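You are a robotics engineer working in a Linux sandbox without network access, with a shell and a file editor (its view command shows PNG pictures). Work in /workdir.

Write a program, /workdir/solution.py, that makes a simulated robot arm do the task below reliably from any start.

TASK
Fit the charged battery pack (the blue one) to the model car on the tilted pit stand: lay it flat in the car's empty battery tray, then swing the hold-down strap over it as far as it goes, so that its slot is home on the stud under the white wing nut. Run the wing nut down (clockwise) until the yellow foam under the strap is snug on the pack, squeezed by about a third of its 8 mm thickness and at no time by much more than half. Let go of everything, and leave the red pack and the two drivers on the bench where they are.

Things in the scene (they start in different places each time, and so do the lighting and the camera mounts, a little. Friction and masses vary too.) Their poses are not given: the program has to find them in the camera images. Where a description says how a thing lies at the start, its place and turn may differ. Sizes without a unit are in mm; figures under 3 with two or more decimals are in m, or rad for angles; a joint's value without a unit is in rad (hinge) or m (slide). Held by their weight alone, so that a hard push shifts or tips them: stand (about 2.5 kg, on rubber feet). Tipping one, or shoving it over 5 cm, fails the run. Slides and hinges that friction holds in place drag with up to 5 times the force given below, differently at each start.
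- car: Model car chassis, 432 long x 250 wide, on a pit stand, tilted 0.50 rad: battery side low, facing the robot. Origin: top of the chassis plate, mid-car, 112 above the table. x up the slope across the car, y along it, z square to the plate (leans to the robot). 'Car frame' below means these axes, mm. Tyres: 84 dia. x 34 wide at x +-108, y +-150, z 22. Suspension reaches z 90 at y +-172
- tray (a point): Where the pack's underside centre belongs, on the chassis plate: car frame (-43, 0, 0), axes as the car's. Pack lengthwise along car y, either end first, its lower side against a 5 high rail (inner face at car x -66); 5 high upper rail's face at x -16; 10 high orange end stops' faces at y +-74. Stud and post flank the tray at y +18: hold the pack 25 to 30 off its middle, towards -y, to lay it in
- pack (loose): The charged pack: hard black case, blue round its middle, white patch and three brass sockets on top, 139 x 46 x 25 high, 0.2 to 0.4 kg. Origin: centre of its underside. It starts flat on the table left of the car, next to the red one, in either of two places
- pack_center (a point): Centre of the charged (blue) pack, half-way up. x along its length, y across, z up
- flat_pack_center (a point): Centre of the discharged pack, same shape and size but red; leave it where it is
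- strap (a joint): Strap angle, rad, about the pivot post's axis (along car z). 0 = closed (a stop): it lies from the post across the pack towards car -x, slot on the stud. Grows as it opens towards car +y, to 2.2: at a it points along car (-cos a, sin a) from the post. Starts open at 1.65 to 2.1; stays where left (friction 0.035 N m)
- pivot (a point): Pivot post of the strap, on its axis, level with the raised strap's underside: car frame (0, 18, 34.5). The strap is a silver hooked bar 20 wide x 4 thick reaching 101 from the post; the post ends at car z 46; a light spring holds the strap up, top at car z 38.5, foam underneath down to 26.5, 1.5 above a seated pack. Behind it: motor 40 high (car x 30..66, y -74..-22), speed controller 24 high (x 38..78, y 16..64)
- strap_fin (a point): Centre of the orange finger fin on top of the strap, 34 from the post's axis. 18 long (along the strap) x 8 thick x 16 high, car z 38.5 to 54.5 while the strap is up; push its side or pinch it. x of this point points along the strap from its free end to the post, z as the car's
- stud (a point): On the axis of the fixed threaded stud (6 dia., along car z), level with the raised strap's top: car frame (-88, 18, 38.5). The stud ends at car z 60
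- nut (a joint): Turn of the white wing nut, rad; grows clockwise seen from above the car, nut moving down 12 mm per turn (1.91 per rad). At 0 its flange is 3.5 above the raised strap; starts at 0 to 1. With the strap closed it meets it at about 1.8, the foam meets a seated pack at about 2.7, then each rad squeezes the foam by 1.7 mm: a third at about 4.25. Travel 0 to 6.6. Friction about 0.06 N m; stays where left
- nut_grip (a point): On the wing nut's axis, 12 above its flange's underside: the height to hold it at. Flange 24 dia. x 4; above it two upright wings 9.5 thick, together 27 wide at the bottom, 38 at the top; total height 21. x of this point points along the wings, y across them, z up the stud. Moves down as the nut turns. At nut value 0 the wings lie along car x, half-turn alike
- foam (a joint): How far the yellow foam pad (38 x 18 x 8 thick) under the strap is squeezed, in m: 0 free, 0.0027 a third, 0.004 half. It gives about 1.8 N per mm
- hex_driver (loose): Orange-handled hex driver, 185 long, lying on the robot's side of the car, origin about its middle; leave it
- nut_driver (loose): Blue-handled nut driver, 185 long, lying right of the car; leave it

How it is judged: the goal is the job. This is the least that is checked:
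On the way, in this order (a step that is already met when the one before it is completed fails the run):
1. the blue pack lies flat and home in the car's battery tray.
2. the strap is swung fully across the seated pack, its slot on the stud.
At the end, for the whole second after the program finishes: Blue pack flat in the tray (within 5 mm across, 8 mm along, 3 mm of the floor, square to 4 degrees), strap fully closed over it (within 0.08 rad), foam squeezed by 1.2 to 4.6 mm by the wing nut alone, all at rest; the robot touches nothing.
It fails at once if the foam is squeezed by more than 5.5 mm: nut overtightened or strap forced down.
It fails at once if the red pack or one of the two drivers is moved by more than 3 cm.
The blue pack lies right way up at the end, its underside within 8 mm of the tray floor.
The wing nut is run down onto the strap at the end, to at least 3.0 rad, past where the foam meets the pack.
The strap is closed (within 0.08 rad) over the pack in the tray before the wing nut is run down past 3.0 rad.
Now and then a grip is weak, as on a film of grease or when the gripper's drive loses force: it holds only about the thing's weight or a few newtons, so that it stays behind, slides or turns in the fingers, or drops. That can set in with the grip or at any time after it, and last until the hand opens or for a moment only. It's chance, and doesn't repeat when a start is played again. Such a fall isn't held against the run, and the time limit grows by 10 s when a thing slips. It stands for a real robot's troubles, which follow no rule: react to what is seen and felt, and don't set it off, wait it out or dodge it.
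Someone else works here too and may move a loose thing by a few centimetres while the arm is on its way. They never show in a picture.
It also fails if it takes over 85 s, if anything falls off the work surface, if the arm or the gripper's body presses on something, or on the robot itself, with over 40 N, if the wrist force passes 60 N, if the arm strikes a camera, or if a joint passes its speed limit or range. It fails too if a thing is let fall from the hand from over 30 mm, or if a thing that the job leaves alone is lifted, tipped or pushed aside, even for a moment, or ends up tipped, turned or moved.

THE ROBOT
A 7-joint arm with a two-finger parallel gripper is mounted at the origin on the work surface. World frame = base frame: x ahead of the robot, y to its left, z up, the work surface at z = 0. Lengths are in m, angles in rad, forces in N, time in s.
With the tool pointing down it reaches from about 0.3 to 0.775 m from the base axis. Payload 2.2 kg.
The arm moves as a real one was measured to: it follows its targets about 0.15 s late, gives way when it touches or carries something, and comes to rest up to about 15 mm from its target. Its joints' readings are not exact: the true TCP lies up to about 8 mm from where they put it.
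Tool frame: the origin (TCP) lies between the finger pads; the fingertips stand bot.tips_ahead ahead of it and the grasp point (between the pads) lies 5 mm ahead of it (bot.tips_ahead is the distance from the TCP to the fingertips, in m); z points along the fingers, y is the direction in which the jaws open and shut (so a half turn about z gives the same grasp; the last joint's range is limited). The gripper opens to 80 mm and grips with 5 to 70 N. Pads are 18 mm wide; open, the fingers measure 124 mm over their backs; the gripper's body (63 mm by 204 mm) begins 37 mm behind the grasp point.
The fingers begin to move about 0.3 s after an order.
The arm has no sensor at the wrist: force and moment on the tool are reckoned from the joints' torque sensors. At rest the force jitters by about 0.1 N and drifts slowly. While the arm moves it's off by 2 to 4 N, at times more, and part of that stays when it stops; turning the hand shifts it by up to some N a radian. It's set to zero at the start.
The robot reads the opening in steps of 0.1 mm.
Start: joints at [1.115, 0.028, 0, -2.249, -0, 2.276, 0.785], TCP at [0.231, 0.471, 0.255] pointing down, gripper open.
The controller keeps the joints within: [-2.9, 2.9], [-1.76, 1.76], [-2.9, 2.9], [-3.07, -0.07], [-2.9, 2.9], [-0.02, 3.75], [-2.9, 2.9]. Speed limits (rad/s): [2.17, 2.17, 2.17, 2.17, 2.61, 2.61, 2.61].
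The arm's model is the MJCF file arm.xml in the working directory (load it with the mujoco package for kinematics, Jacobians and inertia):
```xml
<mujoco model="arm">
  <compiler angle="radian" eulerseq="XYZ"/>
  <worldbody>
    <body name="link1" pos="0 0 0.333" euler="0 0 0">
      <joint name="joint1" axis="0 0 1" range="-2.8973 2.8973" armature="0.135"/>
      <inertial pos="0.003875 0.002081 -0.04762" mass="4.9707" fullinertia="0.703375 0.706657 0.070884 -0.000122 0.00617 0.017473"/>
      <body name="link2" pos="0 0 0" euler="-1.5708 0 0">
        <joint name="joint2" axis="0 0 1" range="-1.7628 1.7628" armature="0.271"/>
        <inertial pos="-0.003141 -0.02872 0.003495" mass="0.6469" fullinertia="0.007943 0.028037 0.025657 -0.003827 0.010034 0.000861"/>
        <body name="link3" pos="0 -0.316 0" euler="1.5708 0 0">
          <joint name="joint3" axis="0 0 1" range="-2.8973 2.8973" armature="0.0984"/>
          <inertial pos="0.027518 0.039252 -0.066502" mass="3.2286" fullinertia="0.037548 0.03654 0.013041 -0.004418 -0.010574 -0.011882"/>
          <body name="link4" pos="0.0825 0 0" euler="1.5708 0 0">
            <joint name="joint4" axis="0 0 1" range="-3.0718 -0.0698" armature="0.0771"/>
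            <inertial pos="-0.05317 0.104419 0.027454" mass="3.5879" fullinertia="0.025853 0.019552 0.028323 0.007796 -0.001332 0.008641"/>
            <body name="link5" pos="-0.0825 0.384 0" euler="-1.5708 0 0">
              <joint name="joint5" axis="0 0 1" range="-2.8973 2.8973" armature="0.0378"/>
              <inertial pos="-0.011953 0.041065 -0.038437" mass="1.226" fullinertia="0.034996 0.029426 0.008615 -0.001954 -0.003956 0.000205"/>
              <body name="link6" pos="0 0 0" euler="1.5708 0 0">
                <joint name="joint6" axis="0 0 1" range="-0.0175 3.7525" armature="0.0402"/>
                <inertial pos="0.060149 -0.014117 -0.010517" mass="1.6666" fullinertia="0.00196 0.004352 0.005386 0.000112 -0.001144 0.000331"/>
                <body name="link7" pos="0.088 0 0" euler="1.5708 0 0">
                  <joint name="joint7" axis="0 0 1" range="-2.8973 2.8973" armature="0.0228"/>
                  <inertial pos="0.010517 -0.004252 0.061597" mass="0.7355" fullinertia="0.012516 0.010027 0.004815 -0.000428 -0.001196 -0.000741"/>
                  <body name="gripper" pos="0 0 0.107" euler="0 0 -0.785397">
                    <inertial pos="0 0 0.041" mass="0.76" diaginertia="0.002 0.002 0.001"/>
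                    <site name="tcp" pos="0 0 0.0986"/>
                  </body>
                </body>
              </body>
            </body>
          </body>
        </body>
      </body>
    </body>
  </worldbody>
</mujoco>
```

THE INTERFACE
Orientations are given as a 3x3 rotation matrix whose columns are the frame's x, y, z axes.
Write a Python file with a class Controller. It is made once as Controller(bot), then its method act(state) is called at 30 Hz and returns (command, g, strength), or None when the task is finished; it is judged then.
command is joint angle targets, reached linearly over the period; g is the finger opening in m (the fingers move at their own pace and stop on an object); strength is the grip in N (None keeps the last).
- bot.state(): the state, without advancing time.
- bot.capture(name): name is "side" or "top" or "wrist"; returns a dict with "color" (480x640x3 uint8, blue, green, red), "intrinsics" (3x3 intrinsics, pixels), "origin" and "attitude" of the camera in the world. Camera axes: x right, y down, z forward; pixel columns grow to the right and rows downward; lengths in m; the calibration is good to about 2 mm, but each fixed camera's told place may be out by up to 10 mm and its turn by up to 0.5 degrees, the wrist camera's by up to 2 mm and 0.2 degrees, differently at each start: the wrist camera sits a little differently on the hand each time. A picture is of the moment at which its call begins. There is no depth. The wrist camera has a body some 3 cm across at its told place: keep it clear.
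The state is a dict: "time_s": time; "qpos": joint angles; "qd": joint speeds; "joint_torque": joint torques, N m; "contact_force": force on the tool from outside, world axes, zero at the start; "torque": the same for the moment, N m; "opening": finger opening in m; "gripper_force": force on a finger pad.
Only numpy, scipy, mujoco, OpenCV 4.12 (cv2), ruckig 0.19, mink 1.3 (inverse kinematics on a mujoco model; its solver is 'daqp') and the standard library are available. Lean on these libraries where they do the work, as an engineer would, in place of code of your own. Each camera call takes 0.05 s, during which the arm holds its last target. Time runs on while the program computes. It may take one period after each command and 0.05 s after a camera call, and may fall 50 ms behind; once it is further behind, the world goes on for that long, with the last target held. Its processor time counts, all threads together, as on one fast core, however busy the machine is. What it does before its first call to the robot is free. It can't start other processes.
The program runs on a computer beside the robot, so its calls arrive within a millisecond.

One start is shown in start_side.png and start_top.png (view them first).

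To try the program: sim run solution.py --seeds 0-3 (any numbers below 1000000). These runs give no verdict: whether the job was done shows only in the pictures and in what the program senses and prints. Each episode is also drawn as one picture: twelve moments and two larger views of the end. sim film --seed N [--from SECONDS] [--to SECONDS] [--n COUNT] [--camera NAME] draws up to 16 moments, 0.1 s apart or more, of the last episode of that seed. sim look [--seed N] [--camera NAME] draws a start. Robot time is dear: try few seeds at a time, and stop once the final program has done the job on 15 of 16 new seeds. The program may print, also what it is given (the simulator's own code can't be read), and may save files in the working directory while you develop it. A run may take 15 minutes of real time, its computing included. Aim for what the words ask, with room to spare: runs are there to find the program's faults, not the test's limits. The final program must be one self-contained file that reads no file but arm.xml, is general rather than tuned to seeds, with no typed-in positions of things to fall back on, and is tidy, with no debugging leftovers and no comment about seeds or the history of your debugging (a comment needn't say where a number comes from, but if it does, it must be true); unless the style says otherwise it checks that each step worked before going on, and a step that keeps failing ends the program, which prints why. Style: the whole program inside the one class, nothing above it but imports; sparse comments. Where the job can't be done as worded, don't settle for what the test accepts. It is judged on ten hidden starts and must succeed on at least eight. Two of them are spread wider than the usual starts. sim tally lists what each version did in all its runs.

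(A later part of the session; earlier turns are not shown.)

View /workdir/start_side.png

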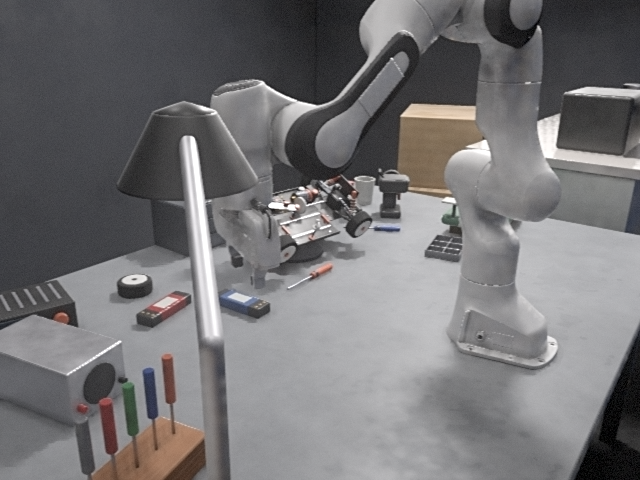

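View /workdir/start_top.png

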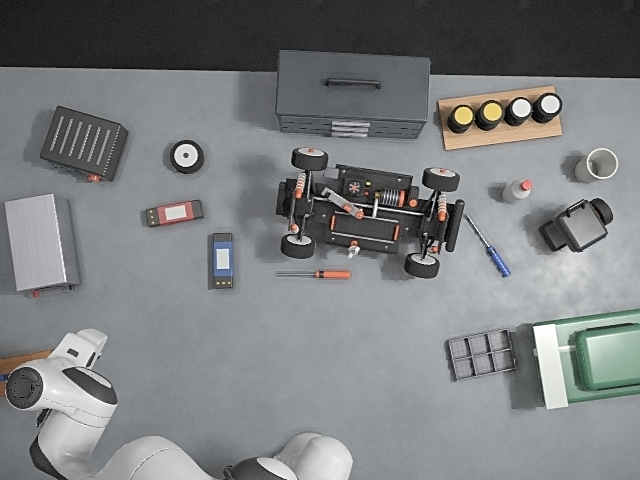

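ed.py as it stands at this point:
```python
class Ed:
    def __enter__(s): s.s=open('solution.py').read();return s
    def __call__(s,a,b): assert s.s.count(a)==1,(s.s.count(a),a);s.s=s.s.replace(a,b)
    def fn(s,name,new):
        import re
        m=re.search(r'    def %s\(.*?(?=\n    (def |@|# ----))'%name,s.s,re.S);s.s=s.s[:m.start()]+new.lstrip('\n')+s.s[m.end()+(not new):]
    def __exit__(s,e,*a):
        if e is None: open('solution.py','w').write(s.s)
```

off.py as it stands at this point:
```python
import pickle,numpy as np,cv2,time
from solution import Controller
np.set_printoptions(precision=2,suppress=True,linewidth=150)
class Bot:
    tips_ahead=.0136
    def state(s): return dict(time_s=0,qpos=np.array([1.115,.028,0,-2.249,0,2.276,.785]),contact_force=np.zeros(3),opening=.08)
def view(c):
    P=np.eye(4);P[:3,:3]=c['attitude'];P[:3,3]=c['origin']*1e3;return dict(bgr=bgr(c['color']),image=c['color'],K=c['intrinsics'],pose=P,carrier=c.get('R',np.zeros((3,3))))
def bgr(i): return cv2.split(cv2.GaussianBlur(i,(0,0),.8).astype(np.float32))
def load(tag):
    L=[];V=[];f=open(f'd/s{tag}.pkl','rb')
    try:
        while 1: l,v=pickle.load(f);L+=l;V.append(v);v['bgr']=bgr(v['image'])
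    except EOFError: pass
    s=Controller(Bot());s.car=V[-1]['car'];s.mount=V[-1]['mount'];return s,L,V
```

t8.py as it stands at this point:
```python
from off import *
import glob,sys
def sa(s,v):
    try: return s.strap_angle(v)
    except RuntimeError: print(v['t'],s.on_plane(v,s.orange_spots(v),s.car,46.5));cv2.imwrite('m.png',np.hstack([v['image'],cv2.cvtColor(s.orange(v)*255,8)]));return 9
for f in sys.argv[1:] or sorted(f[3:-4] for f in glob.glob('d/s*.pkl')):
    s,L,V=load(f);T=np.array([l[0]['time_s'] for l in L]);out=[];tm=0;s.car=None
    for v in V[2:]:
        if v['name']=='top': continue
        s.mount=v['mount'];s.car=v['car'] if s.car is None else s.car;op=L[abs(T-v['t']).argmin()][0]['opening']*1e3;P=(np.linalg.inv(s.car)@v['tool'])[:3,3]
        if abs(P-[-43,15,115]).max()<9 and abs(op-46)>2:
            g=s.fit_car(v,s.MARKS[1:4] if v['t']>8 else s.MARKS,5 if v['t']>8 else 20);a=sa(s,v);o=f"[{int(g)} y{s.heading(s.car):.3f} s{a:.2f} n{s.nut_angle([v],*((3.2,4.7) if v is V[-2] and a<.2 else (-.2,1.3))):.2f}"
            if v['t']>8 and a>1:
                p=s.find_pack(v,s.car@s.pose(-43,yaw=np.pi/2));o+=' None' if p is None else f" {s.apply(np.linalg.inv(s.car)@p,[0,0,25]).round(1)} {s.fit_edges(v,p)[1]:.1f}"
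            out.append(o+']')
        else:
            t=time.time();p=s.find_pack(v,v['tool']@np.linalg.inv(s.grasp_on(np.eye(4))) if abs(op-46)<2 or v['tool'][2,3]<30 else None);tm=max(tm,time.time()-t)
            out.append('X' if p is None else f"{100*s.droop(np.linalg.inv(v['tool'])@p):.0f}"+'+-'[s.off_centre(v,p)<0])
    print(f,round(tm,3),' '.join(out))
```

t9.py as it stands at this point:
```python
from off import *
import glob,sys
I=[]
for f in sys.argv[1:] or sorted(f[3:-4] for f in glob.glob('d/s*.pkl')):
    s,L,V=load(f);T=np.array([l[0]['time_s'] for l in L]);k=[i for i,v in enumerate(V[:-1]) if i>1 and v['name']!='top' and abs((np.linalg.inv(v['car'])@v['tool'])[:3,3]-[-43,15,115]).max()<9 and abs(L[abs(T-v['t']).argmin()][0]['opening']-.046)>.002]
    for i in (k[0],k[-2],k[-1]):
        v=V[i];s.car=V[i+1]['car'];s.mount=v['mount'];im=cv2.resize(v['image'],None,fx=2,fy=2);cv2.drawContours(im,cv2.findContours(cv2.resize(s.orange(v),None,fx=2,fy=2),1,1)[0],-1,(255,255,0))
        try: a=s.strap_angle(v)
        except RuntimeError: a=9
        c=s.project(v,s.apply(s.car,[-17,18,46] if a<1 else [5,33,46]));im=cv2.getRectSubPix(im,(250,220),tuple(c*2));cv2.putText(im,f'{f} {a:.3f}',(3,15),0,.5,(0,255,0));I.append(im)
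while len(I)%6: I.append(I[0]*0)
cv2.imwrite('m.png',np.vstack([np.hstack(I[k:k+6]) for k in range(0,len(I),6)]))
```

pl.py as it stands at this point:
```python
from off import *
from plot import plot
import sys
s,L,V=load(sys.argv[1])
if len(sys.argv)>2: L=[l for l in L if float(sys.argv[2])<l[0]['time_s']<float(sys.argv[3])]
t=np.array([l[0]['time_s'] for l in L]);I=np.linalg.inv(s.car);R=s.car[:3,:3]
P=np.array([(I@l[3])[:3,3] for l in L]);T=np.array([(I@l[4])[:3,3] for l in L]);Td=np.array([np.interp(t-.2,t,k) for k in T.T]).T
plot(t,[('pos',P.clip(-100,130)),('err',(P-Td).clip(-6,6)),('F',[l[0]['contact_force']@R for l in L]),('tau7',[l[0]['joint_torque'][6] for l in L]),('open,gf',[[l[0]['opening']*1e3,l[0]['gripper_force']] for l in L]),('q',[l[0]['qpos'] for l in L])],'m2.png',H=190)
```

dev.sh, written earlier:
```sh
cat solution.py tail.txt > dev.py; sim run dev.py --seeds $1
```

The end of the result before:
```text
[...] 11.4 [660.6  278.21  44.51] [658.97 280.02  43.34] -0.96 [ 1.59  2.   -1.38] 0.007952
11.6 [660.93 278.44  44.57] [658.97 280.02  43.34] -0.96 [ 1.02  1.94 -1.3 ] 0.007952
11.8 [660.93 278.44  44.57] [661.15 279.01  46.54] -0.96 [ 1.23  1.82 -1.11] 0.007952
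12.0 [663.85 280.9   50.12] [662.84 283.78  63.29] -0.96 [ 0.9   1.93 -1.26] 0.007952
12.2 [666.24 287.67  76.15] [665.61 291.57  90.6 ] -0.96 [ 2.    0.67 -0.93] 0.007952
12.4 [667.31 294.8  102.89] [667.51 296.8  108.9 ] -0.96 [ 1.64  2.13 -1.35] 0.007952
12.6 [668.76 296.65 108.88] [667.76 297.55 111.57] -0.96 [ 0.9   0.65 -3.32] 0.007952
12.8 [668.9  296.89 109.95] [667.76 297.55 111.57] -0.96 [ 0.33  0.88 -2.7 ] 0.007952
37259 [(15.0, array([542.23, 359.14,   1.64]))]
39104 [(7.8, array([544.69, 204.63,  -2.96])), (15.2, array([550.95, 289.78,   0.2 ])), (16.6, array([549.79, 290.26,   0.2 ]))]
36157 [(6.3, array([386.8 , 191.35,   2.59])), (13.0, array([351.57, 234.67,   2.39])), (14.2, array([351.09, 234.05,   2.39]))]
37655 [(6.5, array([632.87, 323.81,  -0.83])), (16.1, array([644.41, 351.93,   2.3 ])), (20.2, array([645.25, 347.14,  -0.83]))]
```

```bash
cd /workdir; python - <<'E'
from ed import Ed
with Ed() as r:
    r("0.3 * x],","0.6 * x],");r("tilt < 0.07","tilt < 0.06")
    r("""            if share > best and fitted[2, 3] > -15:""","""            on_table = abs(fitted[2, 3]) < 9 and fitted[2, 2] > 0.997
            as_expected = expected is not None and np.linalg.norm((fitted - expected)[:3, 3]) < 10
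            if share > best and (on_table or as_expected or share > 0.85 and fitted[2, 3] > -12):""")
    r("if best > 0.7:","if best > 0.7 or pack is not None and as_expected:")
E
cat > t14.py <<'E'
from off import *
I=[]
for tag,ks in ((39235,(4,5)),(37259,(4,5)),(39104,(4,)),(37655,(4,))):
  s,L,V=load(tag)
  for i in ks:
    v=V[i];s.mount=v['mount'];im=v['image'].copy()
    dr=lambda p,P,c:cv2.polylines(im,[np.int32((s.project(v,s.apply(p,P)))*16)],1,c,1,16,4)
    for g in s.pack_guesses(v,None):
        p,sh=s.fit_edges(v,g);print(tag,i,round(sh,2),p[:3,2:].T.ravel(),g[:3,3])
    dr(g,s.PATCH,(0,255,0));p=s.find_pack(v)
    if p is not None: dr(p,s.PATCH*[69.5/25,23/15,1],(0,0,255))
    I.append(im)
cv2.imwrite('m.png',np.vstack([np.hstack(I[k:k+2]) for k in (0,2,4)]))
E
python t14.py
```

View /workdir/m.png

```text
39235 4 0.91 [  0.17  -0.01   0.99 617.97 220.14  12.78] [618. 206.   0.]
39235 5 0.74 [  0.     0.06   1.   613.49 204.81   0.31] [610.02 196.31  -7.02]
39235 5 0.3 [ -0.44  -0.07   0.89 650.15 259.91  43.49] [648.47 258.04  41.04]
39235 5 1.0 [ -0.02   0.01   1.   616.72 211.32   4.46] [618.92 214.63   7.  ]
39235 5 0.29 [ -0.43  -0.1    0.9  653.41 267.88  48.59] [653.24 268.23  48.68]
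39235 5 0.71 [ -0.02   0.04   1.   615.8  208.59   3.19] [616. 206.   0.]
37259 4 0.36 [ -0.02   0.02   1.   539.67 244.72  -0.41] [541.32 234.82  -8.21]
37259 4 0.42 [  0.69   0.56   0.46 523.19 229.62  11.47] [523.72 228.56   6.6 ]
37259 4 0.42 [ -0.01   0.01   1.   538.75 248.05   1.9 ] [537.29 253.58   5.65]
37259 4 0.42 [  0.71   0.51   0.49 521.11 240.34  17.  ] [521.33 242.88  16.54]
37259 4 0.42 [ -0.01   0.02   1.   539.1  246.79   1.02] [539. 246.   0.]
37259 5 0.42 [ -0.02   0.02   1.   545.79 360.79   1.08] [546.31 353.59  -5.08]
37259 5 0.42 [  0.74   0.6    0.31 528.26 343.35  15.78] [528.13 340.71   9.41]
37259 5 0.42 [ -0.02   0.01   1.   545.57 363.53   2.99] [544.41 376.53  13.03]
37259 5 0.3 [  0.76   0.56   0.32 527.02 358.88  25.74] [526.72 362.32  26.25]
37259 5 0.42 [ -0.02   0.02   1.   545.72 361.6    1.65] [548. 361.   0.]
39104 4 1.0 [ -0.02   0.01   1.   548.83 205.28   1.39] [549.47 202.3   -2.76]
39104 4 0.42 [  0.04  -0.5    0.86 537.74 266.48  56.75] [536.85 262.94  53.29]
39104 4 1.0 [ -0.02   0.01   1.   548.69 205.64   1.75] [547.03 210.22   9.33]
39104 4 0.33 [  0.02  -0.37   0.93 537.38 262.6   60.1 ] [535.27 268.16  59.72]
39104 4 1.0 [ -0.02   0.01   1.   548.76 205.45   1.54] [546. 206.   0.]
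37655 4 1.0 [  0.     0.04   1.   629.27 326.16   1.66] [627.23 326.35  -3.33]
37655 4 0.17 [  0.77   0.52   0.36 618.7  309.07  66.97] [619.44 308.28  61.11]
37655 4 1.0 [ -0.01   0.05   1.   629.73 325.93   2.2 ] [630.56 323.96  10.12]
37655 4 0.58 [  0.69   0.61   0.38 621.88 305.69  68.49] [620.53 308.02  66.21]
37655 4 1.0 [ -0.02   0.03   1.   629.8  326.47   1.8 ] [631. 325.   0.]
```

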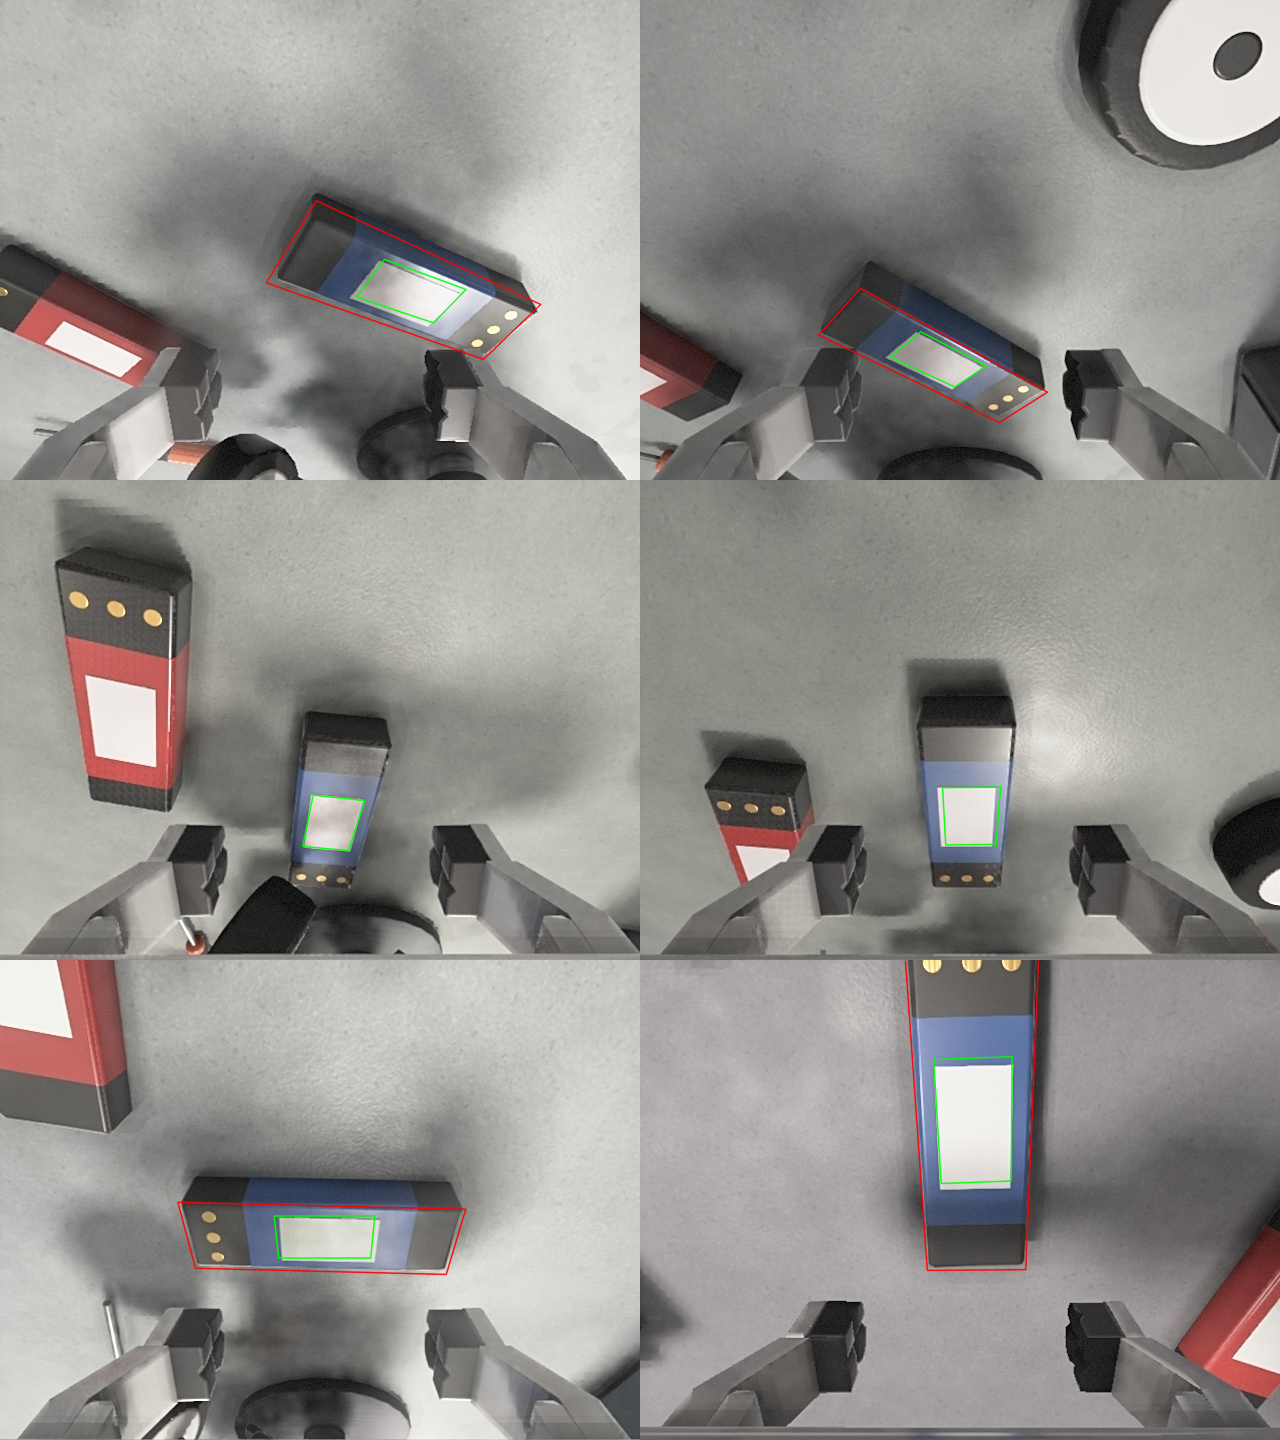

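```bash
cd /workdir; python - <<'E'
from ed import Ed
with Ed() as r:
    a=r.s.index("            scale = np.linalg.norm(per_mm, axis=1)");b=r.s.index("            distinct =")
    r(r.s[a:b],"""            scale = np.linalg.norm(per_mm, axis=1)
            normals = per_mm / scale[:, None]
            across = np.outer(np.maximum(reach * scale, 3.5), np.linspace(-1, 1, 61))
            probes = pixels[:, None] + across[..., None] * normals[:, None]
            levels = np.where(band[:, None], self.sample(b, probes), self.sample(r, probes))
            falls = -np.gradient(levels, axis=1) / np.gradient(across, axis=1)
            peak = np.abs(across - np.take_along_axis(across, falls.argmax(1)[:, None], 1)) <= 2
            weights = peak * np.maximum(falls - 0.4 * falls.max(1, keepdims=True), 1e-6)
            edges = pixels + np.average(across, 1, weights)[:, None] * normals
""")
    r("((expected - edges) * per_mm).sum(1) / scale","((expected - edges) * normals).sum(1)")
    r("self.plan_pick(self.levelled(found))","self.plan_pick(self.grounded(found))")
    r("    def down(self",'''    def grounded(self, pack):
        """A pack's pose levelled and slid along the line of sight to a height the table can have."""
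        sight = pack[:3, 3] - self.apply(self.tool, [76, 0, -78])
        excess = pack[2, 3] - np.clip(pack[2, 3], -8, 8)
        return self.pose(*(-excess * sight / sight[2])) @ self.levelled(pack)

    def down(self''')
    r("sight = pack[:3, 3] -","sight = self.apply(pack, [0, 0, 25]) -")
E
python t14.py | grep 37259; python t8.py | grep -c X;  bash dev.sh 11-17 2>&1 | grep -v 'drawn'
```

```text
37259 4 0.99 [ -0.02   0.02   1.   539.66 244.77  -0.4 ] [541.32 234.82  -8.21]
37259 4 0.3 [  0.68   0.52   0.51 523.29 231.55  10.7 ] [523.72 228.56   6.6 ]
37259 4 1.0 [ -0.01   0.01   1.   538.76 248.07   1.9 ] [537.29 253.58   5.65]
37259 4 0.36 [  0.7    0.46   0.54 520.99 242.37  16.48] [521.33 242.88  16.54]
37259 4 1.0 [ -0.01   0.02   1.   539.11 246.81   1.03] [539. 246.   0.]
37259 5 1.0 [ -0.02   0.02   1.   545.79 360.8    1.08] [546.31 353.59  -5.08]
37259 5 0.3 [  0.74   0.52   0.42 527.99 344.91  12.75] [528.13 340.71   9.41]
37259 5 1.0 [ -0.02   0.01   1.   545.56 363.56   3.  ] [544.41 376.53  13.03]
37259 5 0.42 [  0.76   0.55   0.33 526.99 358.83  25.44] [526.72 362.32  26.25]
37259 5 1.0 [ -0.02   0.02   1.   545.72 361.61   1.65] [548. 361.   0.]
2
seed 11: ran (58.31 s, 0.76 s of it while the program computed)
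  peaks (forces smoothed over 0.04 s; joint_speed as a share of its limit): {'wrist_N': 17.87, 'joint_speed': 0.79}
  printed:
    tag 36157
      2.7 s    fit True [13.95  2.83 -5.91] yaw -0.21 miss [3.1 0.7 1.1 0.4 1.3] q [-0.7 -0.2  0.7 -2.9 -0.4  3.2 -0.2]
      3.6 s  car at [529. -25. 113.] mm, nut at 0.15 rad
      6.3 s  the pack is hemmed in; drawing it out by 65 mm
     17.5 s    held [28.08  0.   -3.53] droop 0.01 open 45.6 gf 70
     22.5 s    fit True [-2.84 -1.75 -0.97] yaw -0.21 miss [0.9 0.7]
     29.0 s  pack lies [ 0.4 -0.   1.2] mm from home, tilted 0.01 rad
     38.6 s  strap at -0.026 rad
     48.7 s  nut at 3.26 rad by the hand, 3.26 rad in the picture
     56.9 s  nut at 4.25 rad by the hand, 4.17 rad in the picture
     56.9 s  done
seed 12: ran (55.98 s, 0.61 s of it while the program computed)
  peaks (forces smoothed over 0.04 s; joint_speed as a share of its limit): {'wrist_N': 16.09, 'joint_speed': 0.76}
  printed:
    tag 37427
      2.3 s    fit True [ 1.87 -7.87  1.07] yaw -0.15 miss [0.1 0.2 0.4 0.3 0.3] q [-0.2  0.   0.3 -2.6 -1.1  3.   0.6]
      3.0 s  car at [574.  64. 114.] mm, nut at 0.35 rad
      6.0 s  the pack is hemmed in; drawing it out by 65 mm
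     16.8 s    held [27.86  0.   -2.59] droop 0.02 open 45.6 gf 70
     28.4 s  pack lies [ 0.1 -0.   0.1] mm from home, tilted 0.00 rad
     37.6 s  strap at 0.011 rad
     47.1 s  nut at 3.16 rad by the hand, 3.12 rad in the picture
     54.6 s  nut at 4.25 rad by the hand, 4.23 rad in the picture
     54.6 s  done
seed 13: ran (54.44 s, 0.62 s of it while the program computed)
  peaks (forces smoothed over 0.04 s; joint_speed as a share of its limit): {'wrist_N': 16.91, 'joint_speed': 0.78}; upsets: ['pack was moved 32 mm at 1.3 s']
  printed:
    tag 39101
      2.4 s    fit True [-4.26 -8.14  5.76] yaw -0.12 miss [0.5 0.3 0.5 0.3 0.6] q [ 0.8  0.2 -0.6 -2.5 -0.5  3.1  0. ]
      3.1 s  car at [632.  65. 115.] mm, nut at 0.07 rad
      7.7 s  the pack is hemmed in; drawing it out by 120 mm
     22.2 s    held [27.09  0.   -2.78] droop 0.01 open 45.6 gf 70
     26.2 s    fit True [-1.79  0.05 -0.02] yaw -0.12 miss [0.4 0.3]
     32.3 s  pack lies [0.2 0.1 0. ] mm from home, tilted 0.00 rad
     41.9 s  strap at -0.023 rad
     53.0 s  nut at 4.24 rad by the hand, 4.22 rad in the picture
     53.0 s  done
seed 14: ran (44.56 s, 0.56 s of it while the program computed)
  peaks (forces smoothed over 0.04 s; joint_speed as a share of its limit): {'wrist_N': 7.12, 'joint_speed': 0.76}
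  printed:
    tag 38735
      3.5 s    fit True [  2.99 -12.01   0.97] yaw 0.11 miss [0.4 0.3 0.4 0.4 0.9] q [-0.9  0.1  0.8 -2.6  0.8  3.1 -1.8]
      4.2 s  car at [ 611. -106.  114.] mm, nut at 0.65 rad
     10.5 s    held [27.77  0.   -2.54] droop 0.02 open 45.6 gf 70
     16.3 s    fit True [-1.87  1.19 -0.22] yaw 0.11 miss [0.5 0.4]
     23.1 s  pack lies [ 0.2 -0.8 -0.2] mm from home, tilted 0.01 rad
     32.6 s  strap at -0.022 rad
     43.2 s  nut at 4.24 rad by the hand, 4.22 rad in the picture
     43.2 s  done
seed 15: ran (54.65 s, 0.67 s of it while the program computed)
  peaks (forces smoothed over 0.04 s; joint_speed as a share of its limit): {'wrist_N': 17.25, 'joint_speed': 0.78}
  printed:
    tag 36640
      2.5 s    fit True [ 2.82 -6.64 -0.33] yaw -0.20 miss [0.2 0.2 0.8 0.6 0.8] q [ 0.  -0.1 -0.1 -2.7 -1.2  3.1  0.5]
      3.2 s  car at [541.  -3. 113.] mm, nut at 0.57 rad
      6.1 s  the pack is hemmed in; drawing it out by 90 mm
     16.5 s    held [27.43  0.   -2.36] droop 0.02 open 45.6 gf 70
     27.6 s    fit True [1.   1.53 0.33] yaw -0.21 miss [0.2 0.1 0.1]
     27.6 s  pack lies [ 0.2  0.8 -0.6] mm from home, tilted 0.00 rad
     36.8 s  strap at 0.009 rad
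     45.6 s  nut at 2.97 rad by the hand, 2.93 rad in the picture
     53.2 s  nut at 4.26 rad by the hand, 4.22 rad in the picture
     53.2 s  done
seed 16: ran (5.43 s, 0.29 s of it while the program computed)
  peaks (forces smoothed over 0.04 s; joint_speed as a share of its limit): {'wrist_N': 2.19, 'joint_speed': 0.79}
  printed:
    tag 36476
      3.6 s    fit False [-0.  0.  0.] yaw -0.08 miss [16.7 21.8 19.6 19.2  9.1] q [-0.2 -0.   0.1 -2.6  1.1  3.1 -2. ]
      4.0 s    fit False [-0.  0.  0.] yaw -0.08 miss [17.  21.7 19.4 19.2  8.6] q [-0.2 -0.   0.1 -2.6  1.1  3.1 -2. ]
      4.0 s  giving up: the wrist camera cannot make out the battery tray
seed 17: ran (44.33 s, 0.38 s of it while the program computed)
  peaks (forces smoothed over 0.04 s; joint_speed as a share of its limit): {'wrist_N': 8.17, 'joint_speed': 0.77}
  printed:
    tag 39250
      3.1 s    fit True [ 14.81 -11.01  -5.04] yaw -0.08 miss [0.2 0.5 0.2 0.3 1.2] q [-1.1  0.1  0.8 -2.5  0.8  3.1 -1.8]
      4.1 s  car at [ 592. -234.  114.] mm, nut at 0.23 rad
     10.2 s    held [28.07  0.   -2.79] droop 0.01 open 45.6 gf 70
     22.4 s  pack lies [ 0.3 -0.2  0.4] mm from home, tilted 0.01 rad
     31.7 s  strap at -0.008 rad
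     42.9 s  nut at 4.24 rad by the hand, 4.22 rad in the picture
     42.9 s  done
7 run
```

```bash
cd /workdir; python - <<'E'
from off import *
s,L,V=load(36476);v=V[2];im=v['image'].copy();cv2.drawContours(im,cv2.findContours(s.orange(v),1,1)[0],-1,(255,255,0))
for p in s.project(v,s.apply(s.car,s.MARKS)): cv2.circle(im,tuple(p.astype(int)),3,(0,0,255),-1)
for p in s.match_marks(v,s.MARKS,85): cv2.circle(im,tuple(p.astype(int)),3,(0,255,0),-1)
cv2.imwrite('m.png',cv2.resize(im,None,fx=2,fy=2))
E
```

View /workdir/m.png

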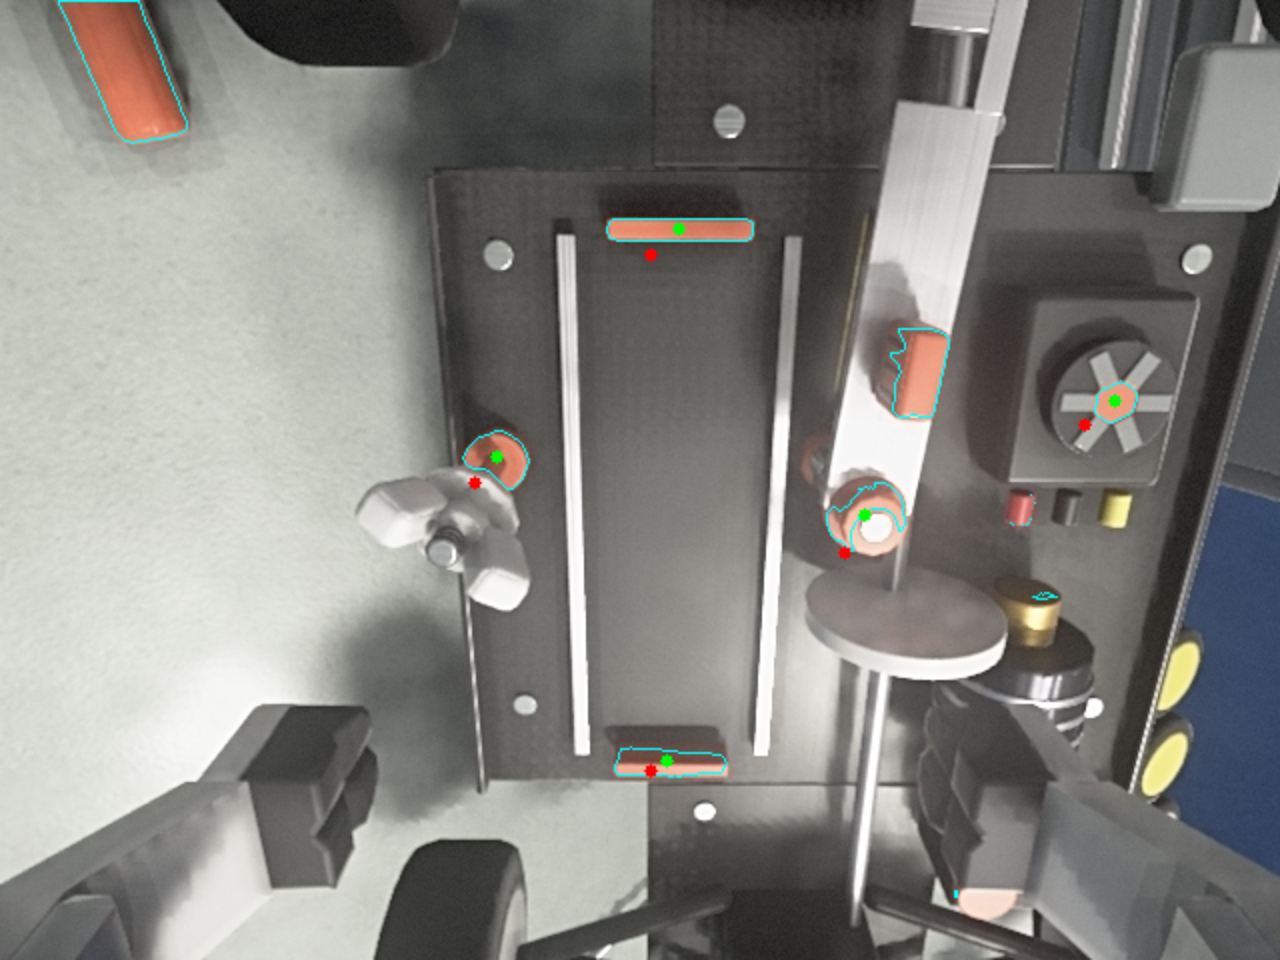

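```bash
cd /workdir; cat > t15.py <<'E'
from off import *
import glob
M=[];A=[]
for f in sorted(f[3:-4] for f in glob.glob('d/s*.pkl')):
    s,L,V=load(f);T=np.array([l[0]['time_s'] for l in L]);s.car=V[1]['car']
    for v in V[1:]:
        if v['name']=='top': continue
        s.mount=v['mount'];op=L[abs(T-v['t']).argmin()][0]['opening']*1e3;P=(np.linalg.inv(s.car)@v['tool'])[:3,3]
        if abs(P-[-43,15,115]).max()<9 and abs(op-46)>2: m,d=(s.MARKS[1:4],5) if v['t']>8 else (s.MARKS,20)
        elif abs(P-[-41,-27,38]).max()<9 and abs(op-46)<2: m,d=s.MARKS[:2],1.5
        else: continue
        g=s.fit_car(v,m,d);ms=np.linalg.norm(s.match_marks(v,m,10)-s.project(v,s.apply(s.car,m)),axis=1);M.append(ms.max())
        if d==5: A.append(s.strap_angle(v))
        if not g or ms.max()>3.3: print(f,round(v['t'],1),g,ms)
A=np.array(A);print(len(M),np.median(M),np.sort(A[A<.5]))
E
python t15.py; python - <<'E'
from ed import Ed
with Ed() as r:
    r("chroma > 0.5 * cv2","chroma > 0.42 * cv2");r("chroma > 0.22 * r + 10","chroma > 0.1 * r + 16")
    r("""        def residuals(x):
            car = self.car @""","""        def residuals(x, scale):
            car = self.car @""");r("misses(car).ravel(), 1.5)","misses(car).ravel(), scale)")
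    r("""        fitted = self.car @ self.nudge(spread * least_squares(residuals, np.zeros(6), max_nfev=60).x)
""","""        change = np.zeros(6)
        for scale in (8, 3, 1.5):
            change = least_squares(residuals, change, args=(scale,), max_nfev=20).x
        fitted = self.car @ self.nudge(change * spread)
""")
    r("""        for route in ([self.gateway(self.target)], []):
            yield from self.move(route + [self.lookout()], 450)
            yield from self.settle(2)
            views.append(self.look())
            found = self.fit_car(views[-1], self.MARKS, 20)
        if not found:
""","""        route, aside = [self.gateway(self.target)], 0
        for _ in range(5):
            yield from self.move(route + [self.lookout() @ self.pose(0, aside, -abs(aside))], 450)
            yield from self.settle(2)
            route, view = [], self.look()
            if self.fit_car(view, self.MARKS, 20):
                views.append(view)
            else:
                aside = -25 if aside > 0 else 25
            if len(views) == 2:
                break
        else:
""")
E
python t15.py
```

```text
35658 2.5 True [2.68 0.48 0.54 0.19 3.93]
35658 3.2 True [1.76 0.22 1.02 0.39 3.57]
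36476 3.6 False [16.66 21.82 19.58 19.18  9.06]
36476 4.0 False [17.   21.68 19.42 19.22  8.57]
39235 2.5 True [0.26 7.91 0.31 0.13 0.4 ]
39235 48.8 True [6.85 0.41 0.52]
123 0.4236545974046026 [-0.04 -0.04 -0.03 -0.02 -0.02 -0.02 -0.02 -0.02 -0.02 -0.01 -0.01 -0.01 -0.01  0.    0.01  0.01  0.01  0.01  0.02  0.03  0.03  0.03  0.03  0.04
  0.04  0.04  0.04  0.04  0.04  0.04  0.05  0.05  0.05  0.05  0.07  0.07  0.07]
36476 3.6 True [0.78 0.36 0.23 0.36 3.85]
36476 4.0 True [0.72 0.58 0.18 0.5  3.55]
37655 2.7 True [1.92 0.38 0.71 0.29 3.33]
123 0.416564931042719 [-0.03 -0.03 -0.02 -0.02 -0.02 -0.02 -0.01 -0.01 -0.01 -0.01 -0.   -0.    0.01  0.01  0.02  0.02  0.03  0.03  0.03  0.04  0.04  0.04  0.04  0.04
  0.04  0.05  0.05  0.05  0.05  0.05  0.05  0.05  0.06  0.06  0.07  0.08  0.08]
```

```bash
cd /workdir; python - <<'E'
from ed import Ed
with Ed() as r:
    r("if angle < 0.04:","if angle < (0.06 if attempt else 0.04):")
E
cat > inj.sh <<'E'
# seed delay duration drop nutdelay
cat solution.py tail.txt > inj$1.py; cat >> inj$1.py <<F
Dev=Controller
class Controller(Dev):
    T={}
    def act(s,st):
        r=super().act(st)
        if r is None: return r
        k='p' if s.opening>35 else 'n'
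        if r[1]==0 and st['gripper_force']>30 and k not in s.T and not getattr(s,'on',0): s.T[k]=s.now+($2 if k=='p' else $5);s.on=k
        if r[1]>0: s.on=0
        if getattr(s,'on',0) and 0<s.now-s.T[s.on]<($3 if s.on=='p' else 99): return r[0],(.05 if $4 and s.on=='p' else 0),1
        return r
F
sim run inj$1.py --seeds $1
E
bash inj.sh 20 0 99 0 1; bash inj.sh 21 1.3 99 0 99; bash inj.sh 22 3.2 99 0 99;  bash inj.sh 23 1.3 0.3 1 99
```

```text
seed 20: ran (43.18 s, 0.3 s of it while the program computed)
  peaks (forces smoothed over 0.04 s; joint_speed as a share of its limit): {'wrist_N': 10.3, 'joint_speed': 0.75}; upsets: ['pack was moved 26 mm at 0.8 s']
  printed:
    tag 38926
      2.4 s    fit True [ 4.03  9.79 -0.71] yaw -0.02 miss [0.8 0.4 0.3 0.2 3.8] q [ 0.3  0.  -0.3 -2.7 -0.6  3.2 -0.2]
      3.2 s  car at [592.  14. 114.] mm, nut at 0.41 rad
      8.4 s    held [26.17  0.   -2.4 ] droop 0.01 open 46.0 gf 5
      8.9 s    held [27.24  0.    0.94] droop 0.14 open 45.9 gf 5
      9.3 s    held [27.42  0.    3.6 ] droop 0.23 open 45.9 gf 5
     15.2 s    held [27.1   0.    0.98] droop 0.13 open 45.9 gf 5
     21.7 s  pack lies [ 0.3 -0.3 -1.1] mm from home, tilted 0.01 rad
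     31.0 s  strap at -0.063 rad
     41.8 s  nut at 4.25 rad by the hand, 4.11 rad in the picture
     41.8 s  done
seed 20 drawn, picture: /workdir/pics/film_36_20.png
1 run
seed 21: ran (57.76 s, 0.29 s of it while the program computed)
  peaks (forces smoothed over 0.04 s; joint_speed as a share of its limit): {'wrist_N': 8.0, 'joint_speed': 0.79}
  printed:
    tag 38850
      3.3 s    fit True [ -3.34 -13.42   4.43] yaw -0.18 miss [0.4 0.5 0.2 0.2 1.1] q [-0.1 -0.   0.  -2.7  1.   3.2 -1.7]
      4.1 s  car at [ 535. -168.  114.] mm, nut at 0.63 rad
     10.1 s    held [28.27  0.   -2.92] droop 0.02 open 45.6 gf 70
     11.4 s    held [28.5   0.   -1.74] droop 0.05 open 46.0 gf 5
     11.8 s    held [24.73  0.   21.28] droop 0.82 open 45.9 gf 5
     12.1 s  the pack has turned in the fingers; setting it down
     14.0 s    held [23.92  0.   22.49] droop 0.86 open 45.9 gf 5
     21.4 s    held [29.15  0.   -3.07] droop 0.02 open 45.6 gf 70
     26.9 s    fit True [-2.01 -1.44 -0.09] yaw -0.18 miss [0.3 0.2]
     33.0 s  pack lies [ 0.  -0.2  0. ] mm from home, tilted 0.01 rad
     45.2 s    fit True [-2.07  1.73  0.55] yaw -0.19 miss [0.1 0.1 0. ]
     45.2 s  strap at 0.031 rad
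     56.4 s  nut at 4.24 rad by the hand, 4.22 rad in the picture
     56.4 s  done
seed 21 drawn, picture: /workdir/pics/film_37_21.png
1 run
seed 22: ran (67.17 s, 0.72 s of it while the program computed)
  peaks (forces smoothed over 0.04 s; joint_speed as a share of its limit): {'wrist_N': 16.82, 'joint_speed': 0.79}
  printed:
    tag 35861
      3.2 s    fit True [ 4.67  0.52 -2.08] yaw 0.03 miss [0.7 0.2 0.4 0.3 1.5] q [-1.   0.2  0.8 -2.5 -0.3  3.1 -0.9]
      4.0 s  car at [ 653. -117.  113.] mm, nut at 0.47 rad
      9.6 s  the pack is hemmed in; drawing it out by 25 mm
     19.5 s    held [25.67  0.   -2.26] droop -0.01 open 45.6 gf 70
     22.8 s    held [24.87  0.   16.51] droop 0.60 open 45.9 gf 5
     23.2 s  the pack has turned in the fingers; setting it down
     26.6 s    held [18.33  0.   29.64] droop 1.06 open 47.4 gf 5
     34.2 s    held [25.78  0.   -2.65] droop -0.01 open 45.6 gf 70
     39.9 s    fit True [-1.6   0.2   0.01] yaw 0.03 miss [0.3 0.2]
     46.0 s  pack lies [ 0.2 -1.1 -0.1] mm from home, tilted 0.01 rad
     55.5 s  strap at -0.017 rad
     65.8 s  nut at 4.24 rad by the hand, 4.22 rad in the picture
     65.8 s  done
seed 22 drawn, picture: /workdir/pics/film_38_22.png
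1 run
seed 23: ran (16.88 s, 0.28 s of it while the program computed)
  peaks (forces smoothed over 0.04 s; joint_speed as a share of its limit): {'wrist_N': 7.05, 'joint_speed': 0.68}; upsets: ['pack was moved 27 mm at 4.5 s']
  printed:
    tag 37895
      2.7 s    fit True [2.01 6.22 1.93] yaw -0.18 miss [0.7 0.1 0.4 0.3 2.6] q [-0.5  0.1  0.3 -2.6 -0.1  3.2 -0.8]
      3.5 s  car at [ 609. -130.  115.] mm, nut at 0.65 rad
      9.7 s    held [28.93  0.   -2.59] droop 0.03 open 45.6 gf 70
     10.9 s    held [29.34  0.   -1.27] droop 0.07 open 46.0 gf 5
     11.3 s    held None open 49.7 gf 0
     11.7 s  the pack has dropped
     15.5 s  giving up: the blue pack is not to be seen right way up on the table
seed 23 drawn, picture: /workdir/pics/film_39_23.png
1 run
```

View /workdir/pics/film_39_23.png

```bash
cd /workdir; python t9.py 38926 38850; python pl.py 38850 33 46
```

View /workdir/m.png

View /workdir/m2.png

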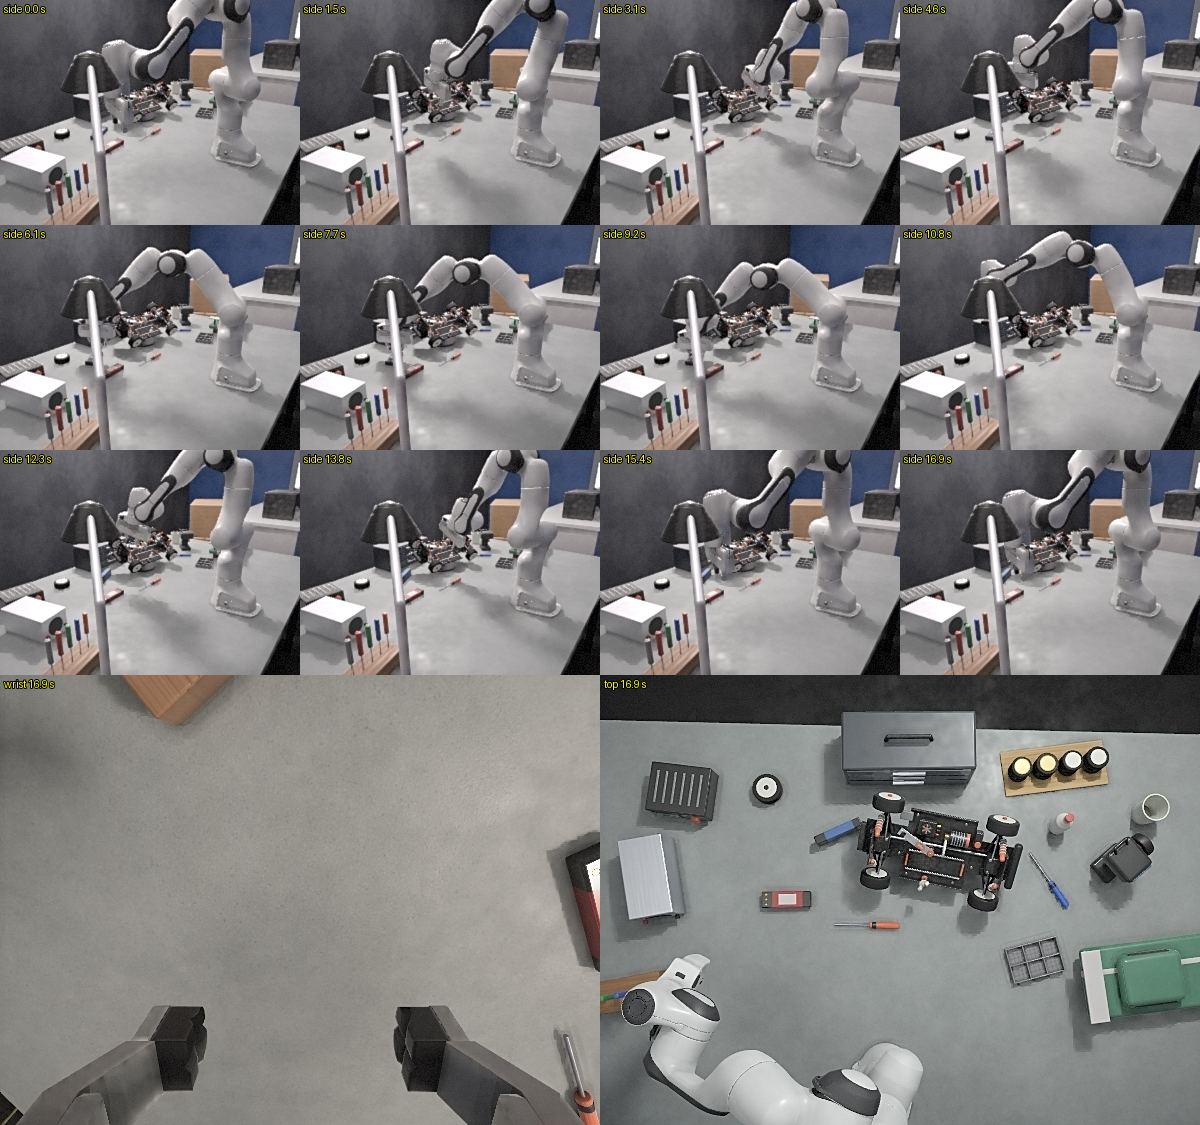

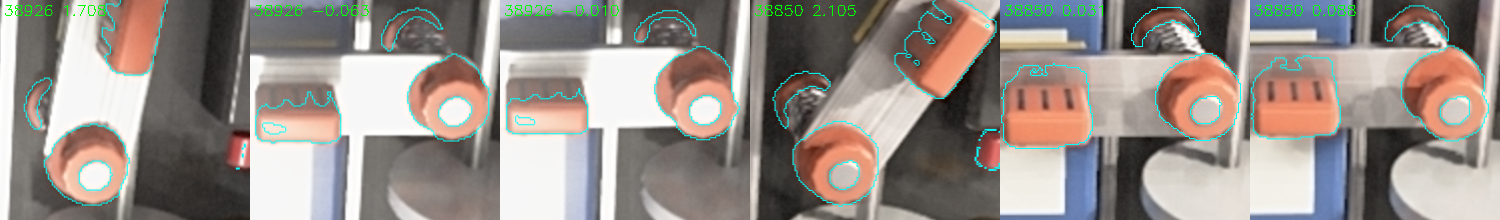

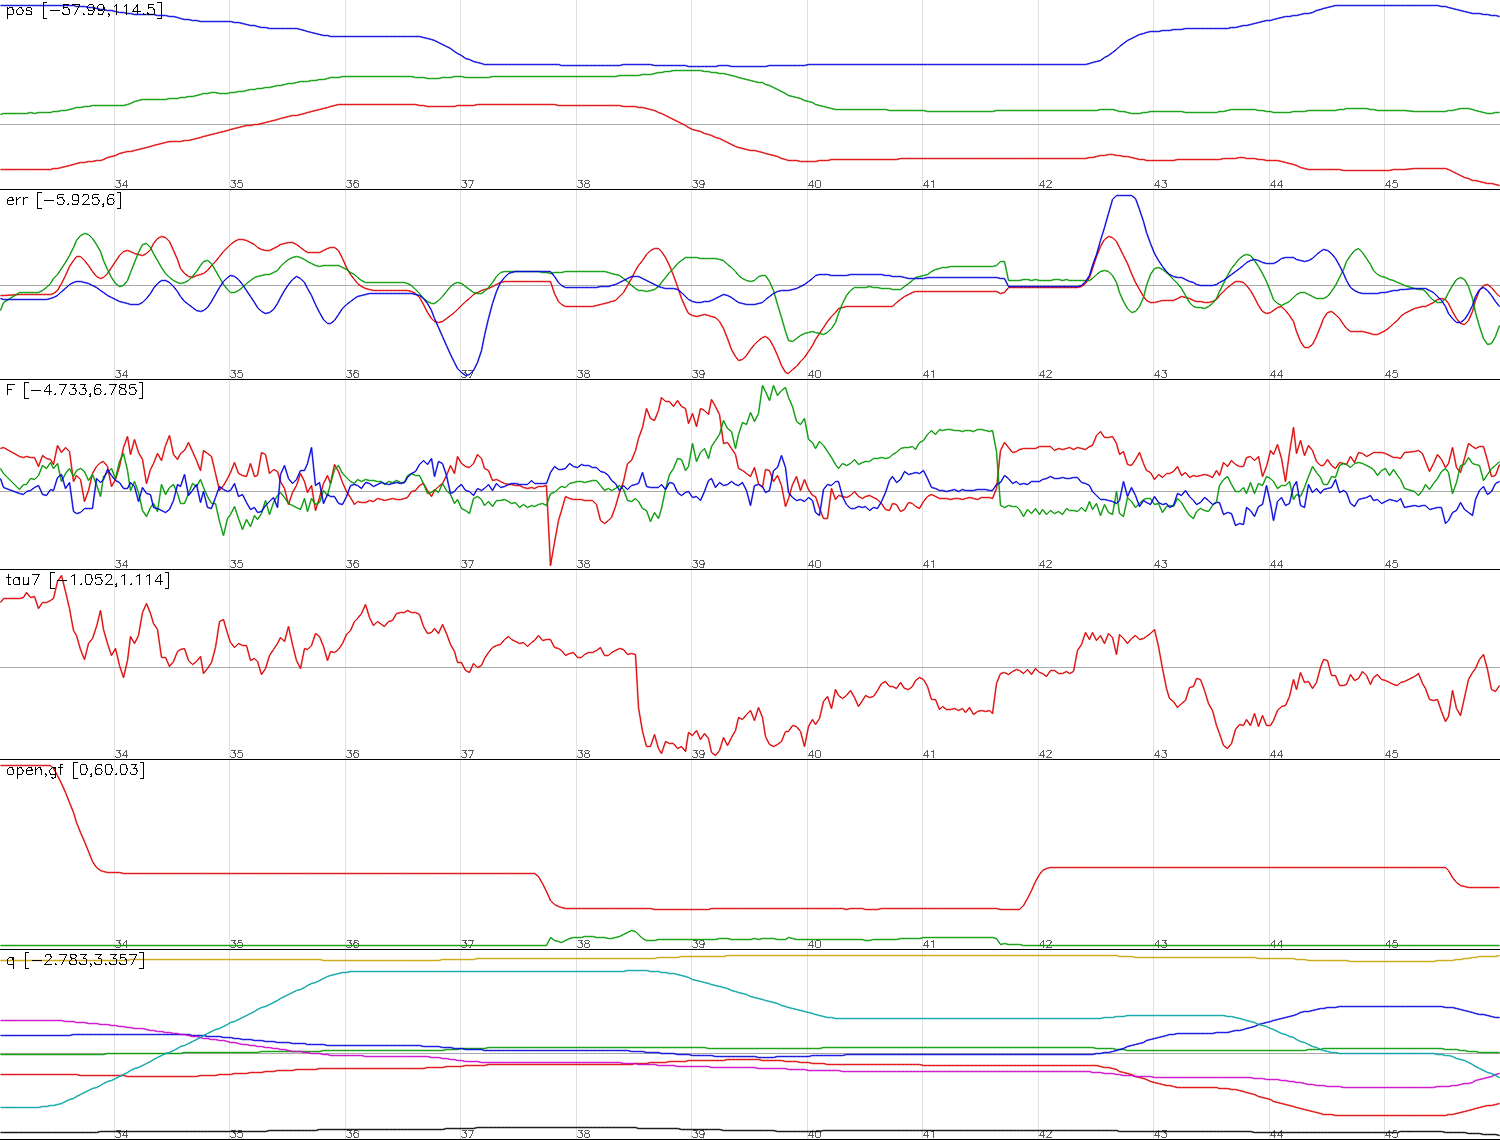

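```bash
cd /workdir; python - <<'E'
from ed import Ed
with Ed() as r:
    r("    def strap_angle(self, view):\n",'''    def strap_angle(self, view, sunk=0.0):
        """The strap's angle from its fin and, when nearly closed, more exactly from its long edge."""
''')
    r("self.car, 46.5)","self.car, 46.5 - sunk)")
    r("""        return angles[misses.argmin()]
""","""        rough = angles[misses.argmin()]
        if rough > 0.25:
            return rough
        angles = rough + np.arange(-0.07, 0.08, 0.005)
        probes = np.reshape([*product(range(-74, -12, 2), (-10.5, -9.5), (38.5 - sunk,))], (-1, 2, 3))
        probes = probes[np.abs(probes[:, 0, 0] + 34) > 12]  # the fin hides the edge behind it
        world = np.array([self.apply(self.car @ self.pose(0, 18, 0, -a), probes) for a in angles])
        steps = sum(np.abs(np.diff(self.sample(channel, self.project(view, world)))) for channel in view["bgr"])
        return angles[np.sqrt(steps).sum((1, 2)).argmax()]
""")
    r("hand(0, 4.5 + attempt)","hand(0, 5.5 + attempt)")
E
cat > t16.py <<'E'
from off import *
import glob
for f in sorted(f[3:-4] for f in glob.glob('d/s*.pkl')):
    s,L,V=load(f);o=[]
    for i,v in enumerate(V[:-1]):
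        if v['name']=='top' or v['t']<25 or abs((np.linalg.inv(v['car'])@v['tool'])[:3,3]-[-43,15,115]).max()>7: continue
        s.car=v['car'];s.mount=v['mount'];s.fit_car(v,s.MARKS[1:4],5)
        try: a=s.strap_angle(v)
        except: continue
        if a<.3 and (not o or i==len(V)-2): o+=[a] if not o else [a,s.strap_angle(v,4.6)]
    if o: print(f,np.round(np.array(o)*1000))
E
python t16.py
```

```text
35050 [ 2. 37. -3.]
35658 [ 4. 36. -2.]
35861 [-7. 30. -6.]
36157 [ 9. 32.  0.]
36640 [42. 74. 36.]
36968 [ 4. 35. -0.]
37259 [ 6. 37.  7.]
37427 [34. 65. 31.]
37655 [17. 43.  9.]
37855 [14. 42.  4.]
38735 [ 4. 41.  1.]
38850 [ -4.  28. -10.]
38926 [ 2. 30. -4.]
39101 [ 6. 38.  3.]
39104 [-0. 33. -2.]
39235 [38. 74. 41.]
39250 [13. 49. 13.]
39390 [ 7. 39.  5.]
```

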